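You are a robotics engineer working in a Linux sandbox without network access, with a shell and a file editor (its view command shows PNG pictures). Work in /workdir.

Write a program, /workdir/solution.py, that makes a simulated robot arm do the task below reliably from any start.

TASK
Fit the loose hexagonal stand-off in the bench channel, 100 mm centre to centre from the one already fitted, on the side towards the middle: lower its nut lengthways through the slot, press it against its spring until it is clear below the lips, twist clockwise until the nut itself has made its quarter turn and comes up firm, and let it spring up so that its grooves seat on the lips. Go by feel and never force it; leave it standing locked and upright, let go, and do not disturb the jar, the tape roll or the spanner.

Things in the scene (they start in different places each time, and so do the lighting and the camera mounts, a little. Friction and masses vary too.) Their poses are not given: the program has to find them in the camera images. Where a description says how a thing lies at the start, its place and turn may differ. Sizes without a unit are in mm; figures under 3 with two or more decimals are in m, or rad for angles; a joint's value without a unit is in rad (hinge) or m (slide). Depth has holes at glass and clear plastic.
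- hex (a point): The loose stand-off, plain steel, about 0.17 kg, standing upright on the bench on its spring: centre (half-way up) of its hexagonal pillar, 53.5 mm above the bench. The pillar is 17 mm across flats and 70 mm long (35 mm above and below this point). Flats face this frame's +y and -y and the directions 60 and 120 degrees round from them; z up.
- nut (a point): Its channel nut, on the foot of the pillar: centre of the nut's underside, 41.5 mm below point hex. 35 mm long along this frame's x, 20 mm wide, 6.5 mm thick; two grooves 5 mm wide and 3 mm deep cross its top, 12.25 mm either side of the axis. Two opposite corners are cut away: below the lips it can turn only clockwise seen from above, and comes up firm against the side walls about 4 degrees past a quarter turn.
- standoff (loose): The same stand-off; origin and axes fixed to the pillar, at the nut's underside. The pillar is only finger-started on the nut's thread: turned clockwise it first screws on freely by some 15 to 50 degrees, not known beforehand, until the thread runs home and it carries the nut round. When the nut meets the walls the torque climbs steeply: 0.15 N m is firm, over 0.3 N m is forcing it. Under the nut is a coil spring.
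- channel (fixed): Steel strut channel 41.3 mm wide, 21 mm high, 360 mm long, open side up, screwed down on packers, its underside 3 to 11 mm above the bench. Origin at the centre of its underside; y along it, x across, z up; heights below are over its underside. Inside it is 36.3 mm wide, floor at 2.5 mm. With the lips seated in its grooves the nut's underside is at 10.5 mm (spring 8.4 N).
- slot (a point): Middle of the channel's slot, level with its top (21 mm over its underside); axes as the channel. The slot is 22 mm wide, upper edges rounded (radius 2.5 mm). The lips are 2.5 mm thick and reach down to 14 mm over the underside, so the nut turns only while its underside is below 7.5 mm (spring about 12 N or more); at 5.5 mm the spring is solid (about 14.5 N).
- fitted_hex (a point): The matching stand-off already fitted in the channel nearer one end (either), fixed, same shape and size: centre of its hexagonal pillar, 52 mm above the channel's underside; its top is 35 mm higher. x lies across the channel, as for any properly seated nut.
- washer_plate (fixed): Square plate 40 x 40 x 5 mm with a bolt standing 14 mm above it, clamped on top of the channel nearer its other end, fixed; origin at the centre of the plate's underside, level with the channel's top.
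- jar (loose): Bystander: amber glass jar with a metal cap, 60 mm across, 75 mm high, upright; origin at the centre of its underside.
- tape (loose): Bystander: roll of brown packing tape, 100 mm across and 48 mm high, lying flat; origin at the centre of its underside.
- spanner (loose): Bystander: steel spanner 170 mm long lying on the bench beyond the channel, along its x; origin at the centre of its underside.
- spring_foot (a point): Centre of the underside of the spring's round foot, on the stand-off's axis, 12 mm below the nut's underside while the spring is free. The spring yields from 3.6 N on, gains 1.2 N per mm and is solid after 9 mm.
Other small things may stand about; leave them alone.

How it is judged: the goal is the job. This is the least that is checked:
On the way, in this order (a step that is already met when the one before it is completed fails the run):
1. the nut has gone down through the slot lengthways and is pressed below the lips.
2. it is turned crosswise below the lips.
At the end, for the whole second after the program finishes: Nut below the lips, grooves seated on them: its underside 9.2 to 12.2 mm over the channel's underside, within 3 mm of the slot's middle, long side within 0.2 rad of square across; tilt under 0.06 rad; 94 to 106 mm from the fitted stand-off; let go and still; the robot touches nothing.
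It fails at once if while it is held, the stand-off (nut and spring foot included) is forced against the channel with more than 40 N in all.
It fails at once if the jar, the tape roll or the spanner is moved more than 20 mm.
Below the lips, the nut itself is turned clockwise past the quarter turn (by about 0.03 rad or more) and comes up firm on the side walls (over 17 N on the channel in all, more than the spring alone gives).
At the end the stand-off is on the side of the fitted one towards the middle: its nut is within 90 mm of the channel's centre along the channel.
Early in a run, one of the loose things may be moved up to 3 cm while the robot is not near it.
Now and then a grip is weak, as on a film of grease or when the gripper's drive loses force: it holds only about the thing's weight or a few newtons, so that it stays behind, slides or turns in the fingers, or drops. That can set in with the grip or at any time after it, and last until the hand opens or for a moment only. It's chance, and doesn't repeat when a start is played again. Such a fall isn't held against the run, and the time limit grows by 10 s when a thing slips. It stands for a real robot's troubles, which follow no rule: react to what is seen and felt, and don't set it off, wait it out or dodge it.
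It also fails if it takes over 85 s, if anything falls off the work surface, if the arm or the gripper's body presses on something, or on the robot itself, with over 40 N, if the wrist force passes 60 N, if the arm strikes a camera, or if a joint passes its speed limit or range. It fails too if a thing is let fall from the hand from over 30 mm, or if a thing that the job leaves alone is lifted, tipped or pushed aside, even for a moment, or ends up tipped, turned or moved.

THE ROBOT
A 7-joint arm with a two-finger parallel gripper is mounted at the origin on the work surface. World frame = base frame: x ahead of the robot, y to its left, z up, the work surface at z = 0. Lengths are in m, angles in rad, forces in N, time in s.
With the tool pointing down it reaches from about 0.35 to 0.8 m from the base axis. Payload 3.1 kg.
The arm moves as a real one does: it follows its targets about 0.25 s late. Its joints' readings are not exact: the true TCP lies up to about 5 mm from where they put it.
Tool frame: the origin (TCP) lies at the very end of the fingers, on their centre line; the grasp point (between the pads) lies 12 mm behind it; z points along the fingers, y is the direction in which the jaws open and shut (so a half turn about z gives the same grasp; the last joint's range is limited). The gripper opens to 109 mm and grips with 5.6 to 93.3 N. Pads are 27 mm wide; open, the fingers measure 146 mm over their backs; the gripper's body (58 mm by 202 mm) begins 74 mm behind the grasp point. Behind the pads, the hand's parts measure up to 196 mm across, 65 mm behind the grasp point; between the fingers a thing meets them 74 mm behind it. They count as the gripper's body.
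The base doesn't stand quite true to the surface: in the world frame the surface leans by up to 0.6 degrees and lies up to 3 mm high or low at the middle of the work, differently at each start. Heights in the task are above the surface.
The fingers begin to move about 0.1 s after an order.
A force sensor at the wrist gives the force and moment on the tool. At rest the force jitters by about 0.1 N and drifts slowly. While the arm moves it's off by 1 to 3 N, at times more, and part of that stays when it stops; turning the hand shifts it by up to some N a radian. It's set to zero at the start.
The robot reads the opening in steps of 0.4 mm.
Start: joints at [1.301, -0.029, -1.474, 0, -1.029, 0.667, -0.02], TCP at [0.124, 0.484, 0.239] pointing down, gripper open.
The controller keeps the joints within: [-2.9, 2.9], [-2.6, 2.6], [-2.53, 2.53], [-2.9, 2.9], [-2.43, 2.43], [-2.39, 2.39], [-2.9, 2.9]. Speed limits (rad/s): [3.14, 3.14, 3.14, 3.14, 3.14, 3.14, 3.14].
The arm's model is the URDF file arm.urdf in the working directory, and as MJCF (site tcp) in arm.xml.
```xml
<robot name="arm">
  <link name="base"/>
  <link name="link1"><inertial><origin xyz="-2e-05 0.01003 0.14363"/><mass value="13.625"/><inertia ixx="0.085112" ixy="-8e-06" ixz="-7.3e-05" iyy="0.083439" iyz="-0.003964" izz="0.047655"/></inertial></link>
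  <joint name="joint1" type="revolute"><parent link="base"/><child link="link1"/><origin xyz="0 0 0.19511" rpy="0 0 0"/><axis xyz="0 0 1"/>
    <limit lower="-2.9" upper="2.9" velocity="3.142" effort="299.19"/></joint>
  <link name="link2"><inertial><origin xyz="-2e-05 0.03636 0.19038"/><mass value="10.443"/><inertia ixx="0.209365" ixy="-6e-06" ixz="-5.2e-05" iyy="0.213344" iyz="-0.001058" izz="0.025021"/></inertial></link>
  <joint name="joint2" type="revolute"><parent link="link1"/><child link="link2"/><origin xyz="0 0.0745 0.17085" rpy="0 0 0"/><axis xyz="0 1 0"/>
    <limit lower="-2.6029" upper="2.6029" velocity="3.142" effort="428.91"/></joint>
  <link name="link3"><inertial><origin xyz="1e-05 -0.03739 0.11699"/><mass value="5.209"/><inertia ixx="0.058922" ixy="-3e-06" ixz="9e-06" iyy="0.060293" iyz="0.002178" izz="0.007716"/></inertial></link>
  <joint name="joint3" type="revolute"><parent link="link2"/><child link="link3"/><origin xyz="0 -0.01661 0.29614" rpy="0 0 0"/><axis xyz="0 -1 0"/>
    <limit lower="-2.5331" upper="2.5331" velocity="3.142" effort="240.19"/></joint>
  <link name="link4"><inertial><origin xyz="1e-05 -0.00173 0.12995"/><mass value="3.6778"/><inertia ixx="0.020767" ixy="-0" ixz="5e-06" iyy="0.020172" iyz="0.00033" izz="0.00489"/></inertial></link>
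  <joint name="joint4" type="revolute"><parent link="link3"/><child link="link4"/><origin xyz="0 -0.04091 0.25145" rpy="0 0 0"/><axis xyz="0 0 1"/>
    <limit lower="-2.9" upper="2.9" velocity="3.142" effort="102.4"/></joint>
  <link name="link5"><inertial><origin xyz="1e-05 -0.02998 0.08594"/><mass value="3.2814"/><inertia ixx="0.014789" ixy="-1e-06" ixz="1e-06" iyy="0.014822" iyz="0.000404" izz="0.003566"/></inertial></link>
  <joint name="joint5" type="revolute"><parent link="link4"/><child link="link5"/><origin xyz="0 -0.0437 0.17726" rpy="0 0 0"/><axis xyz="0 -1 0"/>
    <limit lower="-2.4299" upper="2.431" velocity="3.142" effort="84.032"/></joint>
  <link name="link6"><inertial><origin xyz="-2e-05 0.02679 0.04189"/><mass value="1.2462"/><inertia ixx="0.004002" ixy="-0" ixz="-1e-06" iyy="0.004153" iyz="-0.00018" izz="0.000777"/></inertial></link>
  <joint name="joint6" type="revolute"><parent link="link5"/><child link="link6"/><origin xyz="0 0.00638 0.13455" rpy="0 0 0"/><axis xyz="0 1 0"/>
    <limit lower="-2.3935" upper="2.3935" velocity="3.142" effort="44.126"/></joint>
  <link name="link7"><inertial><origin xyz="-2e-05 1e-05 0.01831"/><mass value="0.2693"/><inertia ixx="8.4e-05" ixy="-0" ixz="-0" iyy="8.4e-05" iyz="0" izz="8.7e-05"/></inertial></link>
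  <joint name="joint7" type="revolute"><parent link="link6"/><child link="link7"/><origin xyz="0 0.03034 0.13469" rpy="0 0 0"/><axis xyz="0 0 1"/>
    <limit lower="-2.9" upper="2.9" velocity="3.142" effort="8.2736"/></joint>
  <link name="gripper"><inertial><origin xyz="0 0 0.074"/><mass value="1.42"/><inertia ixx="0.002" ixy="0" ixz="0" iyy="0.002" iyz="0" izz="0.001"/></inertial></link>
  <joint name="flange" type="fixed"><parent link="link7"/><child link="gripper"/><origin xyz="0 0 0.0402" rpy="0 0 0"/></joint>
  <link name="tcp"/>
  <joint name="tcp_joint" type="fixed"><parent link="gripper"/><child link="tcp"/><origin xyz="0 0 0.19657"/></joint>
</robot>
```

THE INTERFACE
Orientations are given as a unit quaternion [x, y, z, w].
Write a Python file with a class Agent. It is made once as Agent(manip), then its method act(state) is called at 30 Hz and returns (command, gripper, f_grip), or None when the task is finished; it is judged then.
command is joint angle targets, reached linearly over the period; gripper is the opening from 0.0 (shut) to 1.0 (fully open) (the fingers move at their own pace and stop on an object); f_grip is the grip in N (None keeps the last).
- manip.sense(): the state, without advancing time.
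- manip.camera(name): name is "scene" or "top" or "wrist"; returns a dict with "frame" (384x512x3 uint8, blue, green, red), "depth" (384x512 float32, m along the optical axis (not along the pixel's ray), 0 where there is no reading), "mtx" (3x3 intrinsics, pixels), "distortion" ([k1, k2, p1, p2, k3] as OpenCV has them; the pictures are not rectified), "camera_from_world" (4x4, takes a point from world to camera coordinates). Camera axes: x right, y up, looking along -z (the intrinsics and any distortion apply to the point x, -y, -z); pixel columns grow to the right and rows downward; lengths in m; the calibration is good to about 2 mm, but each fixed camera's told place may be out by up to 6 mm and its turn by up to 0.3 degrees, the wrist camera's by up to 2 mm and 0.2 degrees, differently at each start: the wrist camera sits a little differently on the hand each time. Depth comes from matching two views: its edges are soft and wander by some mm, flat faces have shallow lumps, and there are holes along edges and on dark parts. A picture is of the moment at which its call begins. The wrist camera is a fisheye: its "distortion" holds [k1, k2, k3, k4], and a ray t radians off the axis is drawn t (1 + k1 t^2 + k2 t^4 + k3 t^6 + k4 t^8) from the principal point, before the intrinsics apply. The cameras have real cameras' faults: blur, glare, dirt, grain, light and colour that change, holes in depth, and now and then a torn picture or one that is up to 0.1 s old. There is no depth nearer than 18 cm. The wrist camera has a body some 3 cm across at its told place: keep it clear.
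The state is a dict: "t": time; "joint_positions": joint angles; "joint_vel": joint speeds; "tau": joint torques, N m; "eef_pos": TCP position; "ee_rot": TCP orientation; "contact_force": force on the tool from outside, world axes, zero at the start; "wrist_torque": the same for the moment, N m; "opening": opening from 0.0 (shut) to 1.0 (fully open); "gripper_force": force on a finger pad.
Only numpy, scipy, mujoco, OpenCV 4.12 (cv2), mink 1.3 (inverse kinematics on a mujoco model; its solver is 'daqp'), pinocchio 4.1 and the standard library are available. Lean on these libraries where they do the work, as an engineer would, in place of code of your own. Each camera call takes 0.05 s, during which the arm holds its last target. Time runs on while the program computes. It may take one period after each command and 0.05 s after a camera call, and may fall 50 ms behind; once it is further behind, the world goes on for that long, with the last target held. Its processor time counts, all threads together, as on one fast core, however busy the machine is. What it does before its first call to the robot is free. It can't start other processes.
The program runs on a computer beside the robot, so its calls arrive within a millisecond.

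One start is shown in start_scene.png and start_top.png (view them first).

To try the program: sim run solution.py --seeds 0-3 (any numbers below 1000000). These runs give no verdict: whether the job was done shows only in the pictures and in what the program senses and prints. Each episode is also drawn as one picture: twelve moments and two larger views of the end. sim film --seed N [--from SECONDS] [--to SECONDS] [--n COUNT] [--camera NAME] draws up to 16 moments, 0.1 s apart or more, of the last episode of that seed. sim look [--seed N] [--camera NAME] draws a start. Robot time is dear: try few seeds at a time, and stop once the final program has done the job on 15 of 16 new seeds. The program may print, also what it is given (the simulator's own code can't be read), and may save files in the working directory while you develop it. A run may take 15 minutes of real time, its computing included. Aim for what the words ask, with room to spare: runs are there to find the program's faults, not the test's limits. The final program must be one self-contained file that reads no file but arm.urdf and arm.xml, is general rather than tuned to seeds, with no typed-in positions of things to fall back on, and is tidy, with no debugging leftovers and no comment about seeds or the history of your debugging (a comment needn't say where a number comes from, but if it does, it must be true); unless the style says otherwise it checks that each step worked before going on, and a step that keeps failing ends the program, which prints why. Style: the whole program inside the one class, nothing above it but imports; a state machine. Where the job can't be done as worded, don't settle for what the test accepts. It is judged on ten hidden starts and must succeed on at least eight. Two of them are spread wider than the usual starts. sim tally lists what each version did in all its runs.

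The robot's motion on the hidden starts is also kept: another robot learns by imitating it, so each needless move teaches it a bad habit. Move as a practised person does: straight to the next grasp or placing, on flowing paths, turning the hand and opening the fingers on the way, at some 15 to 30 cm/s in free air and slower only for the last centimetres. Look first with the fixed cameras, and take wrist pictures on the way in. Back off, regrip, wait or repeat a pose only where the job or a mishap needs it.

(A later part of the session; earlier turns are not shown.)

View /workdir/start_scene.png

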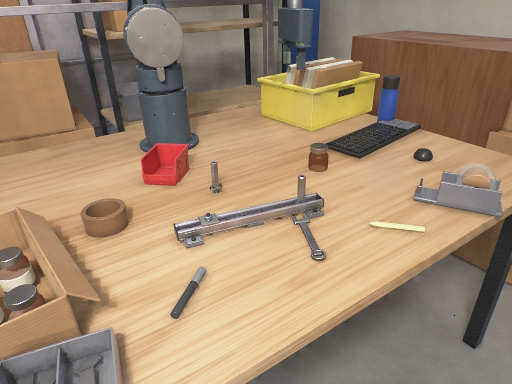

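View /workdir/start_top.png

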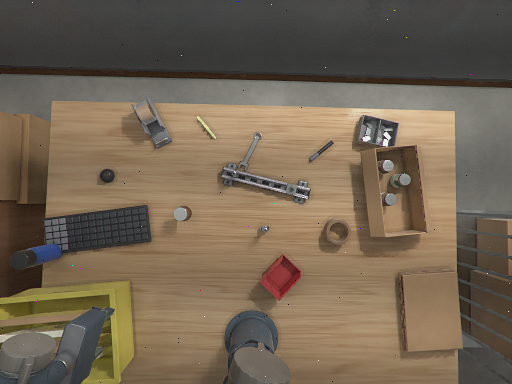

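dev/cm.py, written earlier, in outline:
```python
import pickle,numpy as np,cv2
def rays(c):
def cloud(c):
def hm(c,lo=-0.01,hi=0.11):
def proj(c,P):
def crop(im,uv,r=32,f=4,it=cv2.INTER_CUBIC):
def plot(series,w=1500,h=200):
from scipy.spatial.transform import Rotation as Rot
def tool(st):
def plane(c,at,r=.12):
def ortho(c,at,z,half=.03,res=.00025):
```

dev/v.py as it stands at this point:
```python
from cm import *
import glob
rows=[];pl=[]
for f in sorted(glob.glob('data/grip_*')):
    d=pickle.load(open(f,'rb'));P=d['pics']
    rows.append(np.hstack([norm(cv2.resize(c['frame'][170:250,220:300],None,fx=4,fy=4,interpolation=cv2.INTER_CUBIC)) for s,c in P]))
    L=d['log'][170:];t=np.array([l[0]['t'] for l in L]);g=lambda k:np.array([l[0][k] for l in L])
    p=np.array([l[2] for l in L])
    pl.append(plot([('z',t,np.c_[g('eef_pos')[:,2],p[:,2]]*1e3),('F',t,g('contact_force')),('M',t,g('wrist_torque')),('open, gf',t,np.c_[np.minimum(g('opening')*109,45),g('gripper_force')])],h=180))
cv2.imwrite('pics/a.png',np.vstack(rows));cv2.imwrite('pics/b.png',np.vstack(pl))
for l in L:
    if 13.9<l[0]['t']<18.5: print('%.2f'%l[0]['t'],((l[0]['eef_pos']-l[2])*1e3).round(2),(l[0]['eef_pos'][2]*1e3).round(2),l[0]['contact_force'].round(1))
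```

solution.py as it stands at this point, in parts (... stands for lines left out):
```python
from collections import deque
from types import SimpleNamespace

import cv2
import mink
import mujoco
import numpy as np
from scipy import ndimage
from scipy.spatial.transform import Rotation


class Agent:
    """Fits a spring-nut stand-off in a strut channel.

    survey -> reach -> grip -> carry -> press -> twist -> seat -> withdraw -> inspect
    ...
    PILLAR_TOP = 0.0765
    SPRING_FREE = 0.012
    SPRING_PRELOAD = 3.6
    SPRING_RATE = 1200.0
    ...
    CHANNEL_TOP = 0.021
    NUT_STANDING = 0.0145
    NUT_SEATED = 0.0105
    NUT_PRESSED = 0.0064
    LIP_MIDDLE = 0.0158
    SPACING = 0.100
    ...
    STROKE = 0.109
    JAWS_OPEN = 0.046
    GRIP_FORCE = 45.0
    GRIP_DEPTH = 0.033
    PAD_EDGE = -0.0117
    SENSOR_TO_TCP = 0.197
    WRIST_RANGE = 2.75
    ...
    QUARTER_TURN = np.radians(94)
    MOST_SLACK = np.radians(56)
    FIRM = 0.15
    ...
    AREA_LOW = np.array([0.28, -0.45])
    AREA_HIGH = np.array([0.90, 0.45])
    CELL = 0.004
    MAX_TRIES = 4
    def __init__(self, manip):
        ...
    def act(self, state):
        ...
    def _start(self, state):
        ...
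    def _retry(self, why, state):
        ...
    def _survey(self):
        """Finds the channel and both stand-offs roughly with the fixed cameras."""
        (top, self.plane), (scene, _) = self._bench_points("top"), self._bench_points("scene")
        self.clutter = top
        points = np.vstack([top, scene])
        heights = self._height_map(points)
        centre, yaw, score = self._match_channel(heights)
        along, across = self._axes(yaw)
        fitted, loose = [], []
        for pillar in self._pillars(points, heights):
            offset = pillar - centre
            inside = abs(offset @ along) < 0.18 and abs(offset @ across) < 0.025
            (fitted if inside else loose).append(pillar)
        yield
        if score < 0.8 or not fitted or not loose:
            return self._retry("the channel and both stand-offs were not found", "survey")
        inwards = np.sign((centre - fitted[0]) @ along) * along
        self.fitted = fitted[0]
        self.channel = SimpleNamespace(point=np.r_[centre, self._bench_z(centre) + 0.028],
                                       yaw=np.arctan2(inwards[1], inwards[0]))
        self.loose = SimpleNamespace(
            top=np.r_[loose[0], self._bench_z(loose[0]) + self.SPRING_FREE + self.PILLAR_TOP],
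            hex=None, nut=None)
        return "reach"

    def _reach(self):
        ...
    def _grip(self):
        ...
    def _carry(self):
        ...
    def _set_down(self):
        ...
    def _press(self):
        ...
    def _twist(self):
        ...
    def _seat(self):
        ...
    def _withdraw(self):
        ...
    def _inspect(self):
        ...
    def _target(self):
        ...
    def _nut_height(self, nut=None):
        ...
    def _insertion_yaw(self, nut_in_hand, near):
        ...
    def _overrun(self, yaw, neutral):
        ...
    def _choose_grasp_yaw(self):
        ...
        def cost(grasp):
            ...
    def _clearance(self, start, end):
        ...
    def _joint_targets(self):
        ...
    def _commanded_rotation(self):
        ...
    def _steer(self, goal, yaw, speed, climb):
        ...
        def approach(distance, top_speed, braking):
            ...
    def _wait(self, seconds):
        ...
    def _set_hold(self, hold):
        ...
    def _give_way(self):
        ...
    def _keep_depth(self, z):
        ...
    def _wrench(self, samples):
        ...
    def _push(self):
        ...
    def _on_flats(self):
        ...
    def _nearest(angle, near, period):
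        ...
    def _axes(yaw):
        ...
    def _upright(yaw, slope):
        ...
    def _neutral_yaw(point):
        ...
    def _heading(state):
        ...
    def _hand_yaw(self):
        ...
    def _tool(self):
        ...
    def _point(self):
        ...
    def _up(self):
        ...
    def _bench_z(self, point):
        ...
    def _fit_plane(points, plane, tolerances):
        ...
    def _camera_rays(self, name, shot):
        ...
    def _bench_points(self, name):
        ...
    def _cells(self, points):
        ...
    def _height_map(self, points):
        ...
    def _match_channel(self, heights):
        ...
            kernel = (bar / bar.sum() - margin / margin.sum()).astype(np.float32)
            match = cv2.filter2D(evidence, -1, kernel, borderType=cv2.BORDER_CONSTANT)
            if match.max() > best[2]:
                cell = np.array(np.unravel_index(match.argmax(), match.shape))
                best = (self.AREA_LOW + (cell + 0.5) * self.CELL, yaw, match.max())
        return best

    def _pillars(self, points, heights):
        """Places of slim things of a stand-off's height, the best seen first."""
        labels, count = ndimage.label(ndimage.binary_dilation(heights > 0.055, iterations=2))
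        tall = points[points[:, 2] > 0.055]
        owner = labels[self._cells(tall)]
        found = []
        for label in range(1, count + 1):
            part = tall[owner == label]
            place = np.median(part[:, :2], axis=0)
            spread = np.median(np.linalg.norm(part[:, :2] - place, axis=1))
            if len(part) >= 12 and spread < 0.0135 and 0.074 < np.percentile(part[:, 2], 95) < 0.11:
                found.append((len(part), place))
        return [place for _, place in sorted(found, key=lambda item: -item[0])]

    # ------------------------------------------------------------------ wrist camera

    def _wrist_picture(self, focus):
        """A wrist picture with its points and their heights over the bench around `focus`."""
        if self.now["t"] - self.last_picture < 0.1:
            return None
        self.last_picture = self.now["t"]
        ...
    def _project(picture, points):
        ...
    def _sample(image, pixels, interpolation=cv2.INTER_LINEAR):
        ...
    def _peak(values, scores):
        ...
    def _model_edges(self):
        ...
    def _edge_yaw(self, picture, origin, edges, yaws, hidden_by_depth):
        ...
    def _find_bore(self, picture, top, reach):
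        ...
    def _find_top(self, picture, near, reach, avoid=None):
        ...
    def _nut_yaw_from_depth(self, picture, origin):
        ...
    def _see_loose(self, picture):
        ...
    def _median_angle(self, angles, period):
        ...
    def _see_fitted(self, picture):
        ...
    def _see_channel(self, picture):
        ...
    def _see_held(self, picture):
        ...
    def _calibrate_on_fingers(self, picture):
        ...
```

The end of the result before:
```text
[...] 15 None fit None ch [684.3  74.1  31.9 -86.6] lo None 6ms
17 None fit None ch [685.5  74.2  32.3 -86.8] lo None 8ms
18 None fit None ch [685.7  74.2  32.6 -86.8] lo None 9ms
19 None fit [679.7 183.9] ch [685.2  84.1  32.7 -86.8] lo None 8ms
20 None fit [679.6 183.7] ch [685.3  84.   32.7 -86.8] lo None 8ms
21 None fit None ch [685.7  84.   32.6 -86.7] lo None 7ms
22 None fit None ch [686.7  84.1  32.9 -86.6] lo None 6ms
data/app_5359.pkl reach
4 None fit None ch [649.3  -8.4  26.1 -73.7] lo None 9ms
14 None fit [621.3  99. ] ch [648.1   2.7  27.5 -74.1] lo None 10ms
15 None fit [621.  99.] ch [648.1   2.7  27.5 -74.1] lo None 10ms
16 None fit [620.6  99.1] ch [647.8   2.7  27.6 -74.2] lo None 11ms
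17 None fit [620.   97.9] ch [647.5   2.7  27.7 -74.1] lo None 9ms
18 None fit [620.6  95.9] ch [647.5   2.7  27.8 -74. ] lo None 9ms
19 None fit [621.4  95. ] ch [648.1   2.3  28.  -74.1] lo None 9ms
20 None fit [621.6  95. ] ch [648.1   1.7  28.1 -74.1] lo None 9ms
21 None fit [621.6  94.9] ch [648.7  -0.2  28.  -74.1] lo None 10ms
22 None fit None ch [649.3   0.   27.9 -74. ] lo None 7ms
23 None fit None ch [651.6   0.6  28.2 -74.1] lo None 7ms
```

```bash
cd /workdir; cat > dev/v.py <<'E'
import sys,glob,time;sys.path.insert(0,'.')
from cm import *
from solution import Agent
class M:
    def camera(s,n): return s.d[n]
for f in sorted(glob.glob('data/start*')):
    d=pickle.load(open(f,'rb'));m=M();m.d=d;a=Agent(m)
    P=np.vstack([a._bench_points(n)[0] for n in('top','scene')]);H=a._height_map(P)
    from scipy import ndimage
    labels, count = ndimage.label(ndimage.binary_dilation(H > 0.055, iterations=2));tall=P[P[:,2]>.055];o=labels[a._cells(tall)]
    print(f)
    for l in range(1,count+1):
        p=tall[o==l];m=np.median(p[:,:2],0)
        if len(p)>8: print('  ',len(p),m,np.percentile(np.linalg.norm(p[:,:2]-m,axis=1),[50,80]),np.percentile(p[:,2],95))
E
python dev/v.py
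```

```text
data/start0.pkl
   92 [ 0.3045 -0.0894] [0.0172 0.0254] 0.0695892654478714
   214 [0.4496 0.3494] [0.0173 0.0216] 0.07540900136807528
   73 [0.4957 0.1165] [0.0067 0.0124] 0.08624673987102703
   1112 [ 0.6885 -0.4408] [0.0425 0.0682] 0.08788223556550544
   101 [ 0.6077 -0.0472] [0.0053 0.0113] 0.08702935433466757
   42 [0.8234 0.4326] [0.0084 0.0139] 0.05991933806753874
   297 [0.8846 0.3997] [0.0115 0.0225] 0.08865683464764029
data/start1.pkl
   75 [ 0.3037 -0.0887] [0.0173 0.0253] 0.06968868036655831
   266 [0.4992 0.3067] [0.0183 0.0239] 0.07700113820245778
   880 [ 0.7003 -0.4406] [0.0388 0.0593] 0.09075084819653938
   69 [ 0.5273 -0.0136] [0.0049 0.0086] 0.08426586634726457
   90 [0.685  0.1743] [0.0051 0.0082] 0.09136459254664926
   28 [0.8166 0.4349] [0.0075 0.0121] 0.05861607183014335
   303 [0.8834 0.398 ] [0.0128 0.024 ] 0.08906615904953333
data/start2.pkl
   69 [ 0.3016 -0.0823] [0.0171 0.0267] 0.06887814139157536
   212 [0.4514 0.3223] [0.0211 0.0275] 0.07801106871225207
   1221 [ 0.6856 -0.4405] [0.0482 0.0756] 0.09234220770194031
   83 [ 0.5359 -0.0324] [0.0052 0.015 ] 0.08633808424183574
   86 [0.6303 0.0901] [0.0063 0.0135] 0.0870769221099977
   37 [0.8202 0.4362] [0.0094 0.0128] 0.05976513467610418
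   307 [0.8841 0.3995] [0.0134 0.0234] 0.08710196799256839
data/start3.pkl
   101 [ 0.3059 -0.0866] [0.0162 0.0255] 0.0727874596401417
   243 [0.4624 0.3354] [0.0167 0.0222] 0.07714933628124498
   72 [0.4463 0.0068] [0.006  0.0146] 0.08581064799801835
   1178 [ 0.6938 -0.4397] [0.0432 0.065 ] 0.09297789751163257
   133 [0.6758 0.0871] [0.005  0.0096] 0.09516346575141406
   30 [0.8192 0.4387] [0.0077 0.0127] 0.059429665549921344
   324 [0.8836 0.4001] [0.0131 0.0238] 0.08845900292606228
data/start4.pkl
   84 [ 0.3047 -0.0912] [0.014  0.0217] 0.07086235907719814
   280 [0.4941 0.327 ] [0.0187 0.0248] 0.07887183457778839
   1176 [ 0.6879 -0.4406] [0.0444 0.0674] 0.09002227879885077
   75 [ 0.5686 -0.0078] [0.005 0.009] 0.0836635383525226
   161 [ 0.6275 -0.1699] [0.005  0.0087] 0.09613472683651088
   47 [0.8184 0.4382] [0.0094 0.0146] 0.06285013349120384
   349 [0.8823 0.4028] [0.0132 0.0236] 0.08861544957570247
data/start5.pkl
   78 [ 0.3025 -0.0905] [0.0172 0.0245] 0.07253399415585136
   252 [0.4705 0.2795] [0.0193 0.0249] 0.07504255780203148
   1005 [ 0.6909 -0.4408] [0.0409 0.0636] 0.09042427598128908
   91 [ 0.5361 -0.1136] [0.0055 0.0101] 0.08526903255561899
   94 [0.5672 0.2179] [0.006  0.0122] 0.08943618095188928
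   34 [0.8209 0.4346] [0.0084 0.0141] 0.06001088014090175
   311 [0.8818 0.399 ] [0.0144 0.0261] 0.08900059219357645
```

```bash
cd /workdir; python - <<'E'
s=open('solution.py').read()
i=s.index('    def _pillars(');j=s.index('    # ------------------------------------------------------------------ wrist camera')
s=s[:i]+'''    def _pillars(self, points):
        """Places of slim things of a stand-off's height, the best seen first."""
        tall = points[points[:, 2] > 0.055]
        tree = KDTree(tall[:, :2])
        core, around = (tree.query_ball_point(tall[:, :2], r, return_length=True) for r in (0.013, 0.03))
        merit = core - 2 * (around - core)
        found = []
        for index in np.argsort(-merit)[:np.sum(merit >= 8)]:
            if all(np.linalg.norm(tall[index, :2] - place) > 0.03 for place in found):
                part = tall[tree.query_ball_point(tall[index, :2], 0.015)]
                if 0.077 < np.percentile(part[:, 2], 95) < 0.11:
                    found.append(np.median(part[:, :2], axis=0))
        return found

'''+s[j:]
s=s.replace('self._pillars(points, heights)','self._pillars(points)').replace('''        heights = self._height_map(points)
        centre, yaw, score = self._match_channel(heights)''','''        centre, yaw, score = self._match_channel(self._height_map(points))''').replace('from scipy.spatial.transform','from scipy.spatial import KDTree\nfrom scipy.spatial.transform')
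open('solution.py','w').write(s)
E
cat > dev/v.py <<'E'
import sys,glob,time;sys.path.insert(0,'.')
from cm import *
from solution import Agent
from scipy.spatial import KDTree
class M:
    def camera(s,n): return s.d[n]
for f in sorted(glob.glob('data/start*')):
    d=pickle.load(open(f,'rb'));m=M();m.d=d;a=Agent(m)
    P=np.vstack([a._bench_points(n)[0] for n in('top','scene')]);t=time.time();r=a._pillars(P);T=P[P[:,2]>.055]
    print(f,time.time()-t,[(p,[int((np.linalg.norm(T[:,:2]-p,axis=1)<q).sum()) for q in(.013,.03)]) for p in r])
E
python dev/v.py;python dev/off.py | sed 's/array//g'
```

```text
data/start0.pkl 0.010144233703613281 [(array([ 0.6077, -0.0474]), [89, 101]), (array([0.8893, 0.4023]), [180, 240]), (array([0.4961, 0.1158]), [59, 67])]
data/start1.pkl 0.00858306884765625 [(array([0.6855, 0.1741]), [81, 88]), (array([ 0.5273, -0.0136]), [61, 69]), (array([0.8902, 0.4036]), [170, 236])]
data/start2.pkl 0.009321212768554688 [(array([0.6303, 0.0894]), [66, 86]), (array([ 0.5366, -0.033 ]), [62, 83]), (array([0.8908, 0.4032]), [161, 249])]
data/start3.pkl 0.010187864303588867 [(array([0.6763, 0.0864]), [114, 129]), (array([0.4475, 0.0064]), [55, 68]), (array([0.8891, 0.4041]), [181, 257])]
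data/start4.pkl 0.010307073593139648 [(array([ 0.6276, -0.1702]), [143, 160]), (array([ 0.5689, -0.0081]), [67, 74]), (array([0.8895, 0.4092]), [189, 272])]
data/start5.pkl 0.010073184967041016 [(array([ 0.5361, -0.1137]), [80, 91]), (array([0.5672, 0.2175]), [76, 89]), (array([0.8894, 0.4047]), [172, 232])]
data/app_4463.pkl reach
4 None fit None ch [ 642.2   -8.    28.4 -103.7] lo None 11ms
5 None fit None ch [ 641.6   -8.1   28.5 -103.7] lo None 19ms
6 None fit [668.7  90. ] ch [ 641.7   -6.3   29.4 -103.6] lo (([454.7,  16.9,  89.2]), ([ 35.2, 168.6])) 21ms
7 None fit [667.7  91.3] ch [ 642.    -5.9   29.9 -103.7] lo None 11ms
8 None fit [667.4  92.3] ch [ 642.1   -5.4   30.2 -103.7] lo (([454.5,  17.5,  89.5]), ([ 38.4, 166.7])) 22ms
9 None fit [667.   92.3] ch [ 642.4   -5.    30.1 -103.6] lo (([454.7,  17.5,  89.7]), ([ 37.8, 167.4])) 21ms
10 None fit None ch [ 642.4   -5.    30.1 -103.7] lo (([454.9,  17.6,  89.7]), ([ 39.2, 167.5])) 19ms
11 None fit None ch [ 642.4   -5.    30.2 -103.6] lo (([455. ,  17.6,  89.7]), ([ 37.8, 166.8])) 20ms
12 None fit None ch [ 642.4   -5.    30.  -103.6] lo (([454.9,  17.6,  89.7]), ([ 37.9, 167. ])) 19ms
13 None fit None ch [ 641.5   -4.8   30.4 -103.6] lo (([454.2,  19. ,  89.7]), ([ 37.3, 166.7])) 20ms
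14 None fit None ch [ 641.5   -4.8   30.3 -103.5] lo (([454.3,  19.1,  89.8]), ([ 38.5, 166.4])) 19ms
15 None fit None ch [ 641.9   -4.9   30.6 -103.7] lo (([454.1,  18.8,  89.7]), ([ 39.4, 166. ])) 19ms
16 None fit None ch [ 642.7   -5.1   31.1 -103.7] lo None 9ms
17 None fit None ch [ 644.1   -5.4   31.5 -103.7] lo None 9ms
18 None fit [668.6  91.6] ch [ 644.9   -5.8   31.7 -103.6] lo None 11ms
19 None fit [668.5  91.5] ch [ 644.7   -5.7   31.7 -103.8] lo (([455.7,  16.8,  90.7]), ([ 30.8, 167.2])) 20ms
20 None fit [668.5  91.4] ch [ 644.9   -5.7   31.7 -103.7] lo (([455.5,  16.8,  90.4]), ([ 37.4, 169. ])) 22ms
21 None fit None ch [ 645.3   -5.8   31.8 -103.7] lo None 7ms
22 None fit None ch [ 644.2   -5.5   31.8 -103.5] lo None 7ms
data/app_4957.pkl reach
4 None fit None ch [627.   51.5  26.8  75.2] lo None 7ms
14 None fit None ch [624.7  51.5  29.   74. ] lo None 9ms
15 None fit None ch [624.7  51.7  29.   73.9] lo None 10ms
16 None fit [599.6 -40.6] ch [626.   55.8  29.2  73.9] lo None 10ms
17 None fit None ch [626.7  55.6  29.5  74.1] lo None 10ms
18 None fit None ch [627.4  55.4  30.1  73.9] lo None 7ms
19 None fit None ch [627.9  55.3  30.3  73.8] lo None 7ms
20 None fit None ch [627.9  55.3  30.3  73.9] lo None 7ms
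21 None fit None ch [628.   55.3  30.4  73.9] lo None 7ms
22 None fit None ch [628.6  55.1  30.4  74. ] lo None 7ms
23 None fit None ch [627.8  55.3  30.1  74.2] lo None 7ms
data/app_5273.pkl reach
4 None fit None ch [682.6  73.8  28.3 -87. ] lo None 10ms
5 None fit None ch [682.8  73.8  29.2 -86.7] lo (([541.1, -12. ,  88.3]), ([55.7, 73.8])) 22ms
6 None fit None ch [682.8  73.8  30.3 -86.9] lo (([540.5, -11.9,  88.5]), ([56.8, 69.7])) 21ms
7 None fit None ch [683.1  73.8  31.1 -86.7] lo (([540.7, -11.8,  88.8]), ([ 0.5, 72.8])) 22ms
8 None fit [678.2 185. ] ch [682.7  85.1  31.4 -86.7] lo (([540.6, -11.9,  89. ]), ([56. , 70.2])) 22ms
9 None fit [670.5 181.1] ch [683.1  83.4  31.4 -86.8] lo (([540.9, -11.9,  88.9]), ([-0.5, 71.5])) 21ms
10 None fit None ch [683.3  83.4  31.3 -86.7] lo (([541.1, -12. ,  88.8]), ([-1. , 70.9])) 19ms
11 None fit None ch [683.4  83.4  31.4 -86.8] lo (([541.2, -11.9,  88.9]), ([-1.5, 71.3])) 19ms
12 None fit None ch [683.4  83.4  31.4 -86.8] lo (([541.2, -11.9,  88.9]), ([-1.9, 71.4])) 18ms
13 None fit None ch [683.8  83.4  31.9 -86.7] lo (([541.3, -11.6,  88.9]), ([-0.1, 71.3])) 19ms
14 None fit None ch [683.6  83.4  31.9 -86.7] lo (([541.3, -11.5,  88.9]), ([-0.3, 71.1])) 20ms
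15 None fit None ch [683.8  83.4  32.  -86.7] lo (([541.2, -11.7,  89. ]), ([-0.6, 72. ])) 19ms
16 None fit None ch [684.3  83.5  32.1 -86.7] lo None 7ms
17 None fit None ch [685.   83.5  32.3 -86.9] lo None 9ms
18 None fit None ch [685.2  83.5  32.6 -86.8] lo None 9ms
19 None fit [679.7 183.9] ch [685.2  84.1  32.7 -86.8] lo None 9ms
20 None fit [679.6 183.7] ch [685.3  84.   32.7 -86.8] lo None 9ms
21 None fit None ch [685.7  84.1  32.6 -86.7] lo None 7ms
22 None fit None ch [686.7  84.1  32.9 -86.6] lo None 7ms
data/app_5359.pkl reach
5 None fit None ch [648.9  -9.1  26.2 -74. ] lo None 9ms
6 None fit [620.3  96.4] ch [646.6  -0.1  26.6 -74.1] lo (([526.6, -24.3,  92. ]), ([25.8, 79. ])) 20ms
7 None fit [620.3  96.9] ch [646.6   0.2  27.1 -74.1] lo (([549.8, -34. ,  91.9]), ([21.2, 78. ])) 20ms
8 None fit [619.9  97.5] ch [646.8   0.5  27.3 -74.1] lo (([549.8, -34.1,  92.3]), ([22.6, 75.8])) 20ms
9 None fit [619.7  97.6] ch [646.7   0.8  27.4 -74. ] lo (([549.7, -34.1,  92.2]), ([24.2, 78.1])) 20ms
10 None fit [619.7  97.5] ch [646.8   1.1  27.3 -74.1] lo (([550.1, -34.1,  92.1]), ([24.4, 78.1])) 20ms
11 None fit None ch [647.1   1.2  27.3 -74.1] lo (([550.4, -34.2,  92. ]), ([23.7, 77.5])) 21ms
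12 None fit None ch [647.2   1.2  27.3 -74. ] lo (([550.4, -34.1,  92. ]), ([23.5, 77.1])) 18ms
13 None fit None ch [647.1   1.2  27.2 -74.1] lo (([550.5, -34.2,  92. ]), ([23.9, 77.7])) 18ms
14 None fit [621.2  99.1] ch [648.4   1.6  27.5 -74.1] lo (([551.2, -32.7,  92. ]), ([22.9, 79.3])) 21ms
15 None fit [621.1  99.1] ch [648.5   1.5  27.5 -74.1] lo (([551.2, -32.7,  92. ]), ([22.9, 79.6])) 22ms
16 None fit [620.5  99. ] ch [648.1   1.5  27.6 -74.2] lo (([550.9, -33. ,  92.2]), ([24.7, 78.2])) 22ms
17 None fit [620.  98.] ch [647.7   1.9  27.7 -74.1] lo None 11ms
18 None fit [620.6  95.9] ch [647.8   1.7  27.8 -74. ] lo (([597.6,  -1.5, 116.2]), ([25.1, 91.3])) 20ms
19 None fit [621.4  95. ] ch [648.2   1.8  28.  -74.1] lo None 11ms
20 None fit [621.6  95. ] ch [648.1   1.7  28.1 -74.1] lo (([551.5, -36.6,  92.9]), ([23.6, 79.2])) 20ms
21 None fit [621.6  94.9] ch [648.7  -0.2  28.  -74.1] lo (([551.6, -36.7,  92.7]), ([25.2, 77.6])) 20ms
22 None fit None ch [649.3  -0.   27.9 -74. ] lo None 7ms
23 None fit None ch [651.6   0.6  28.2 -74.1] lo None 7ms
```

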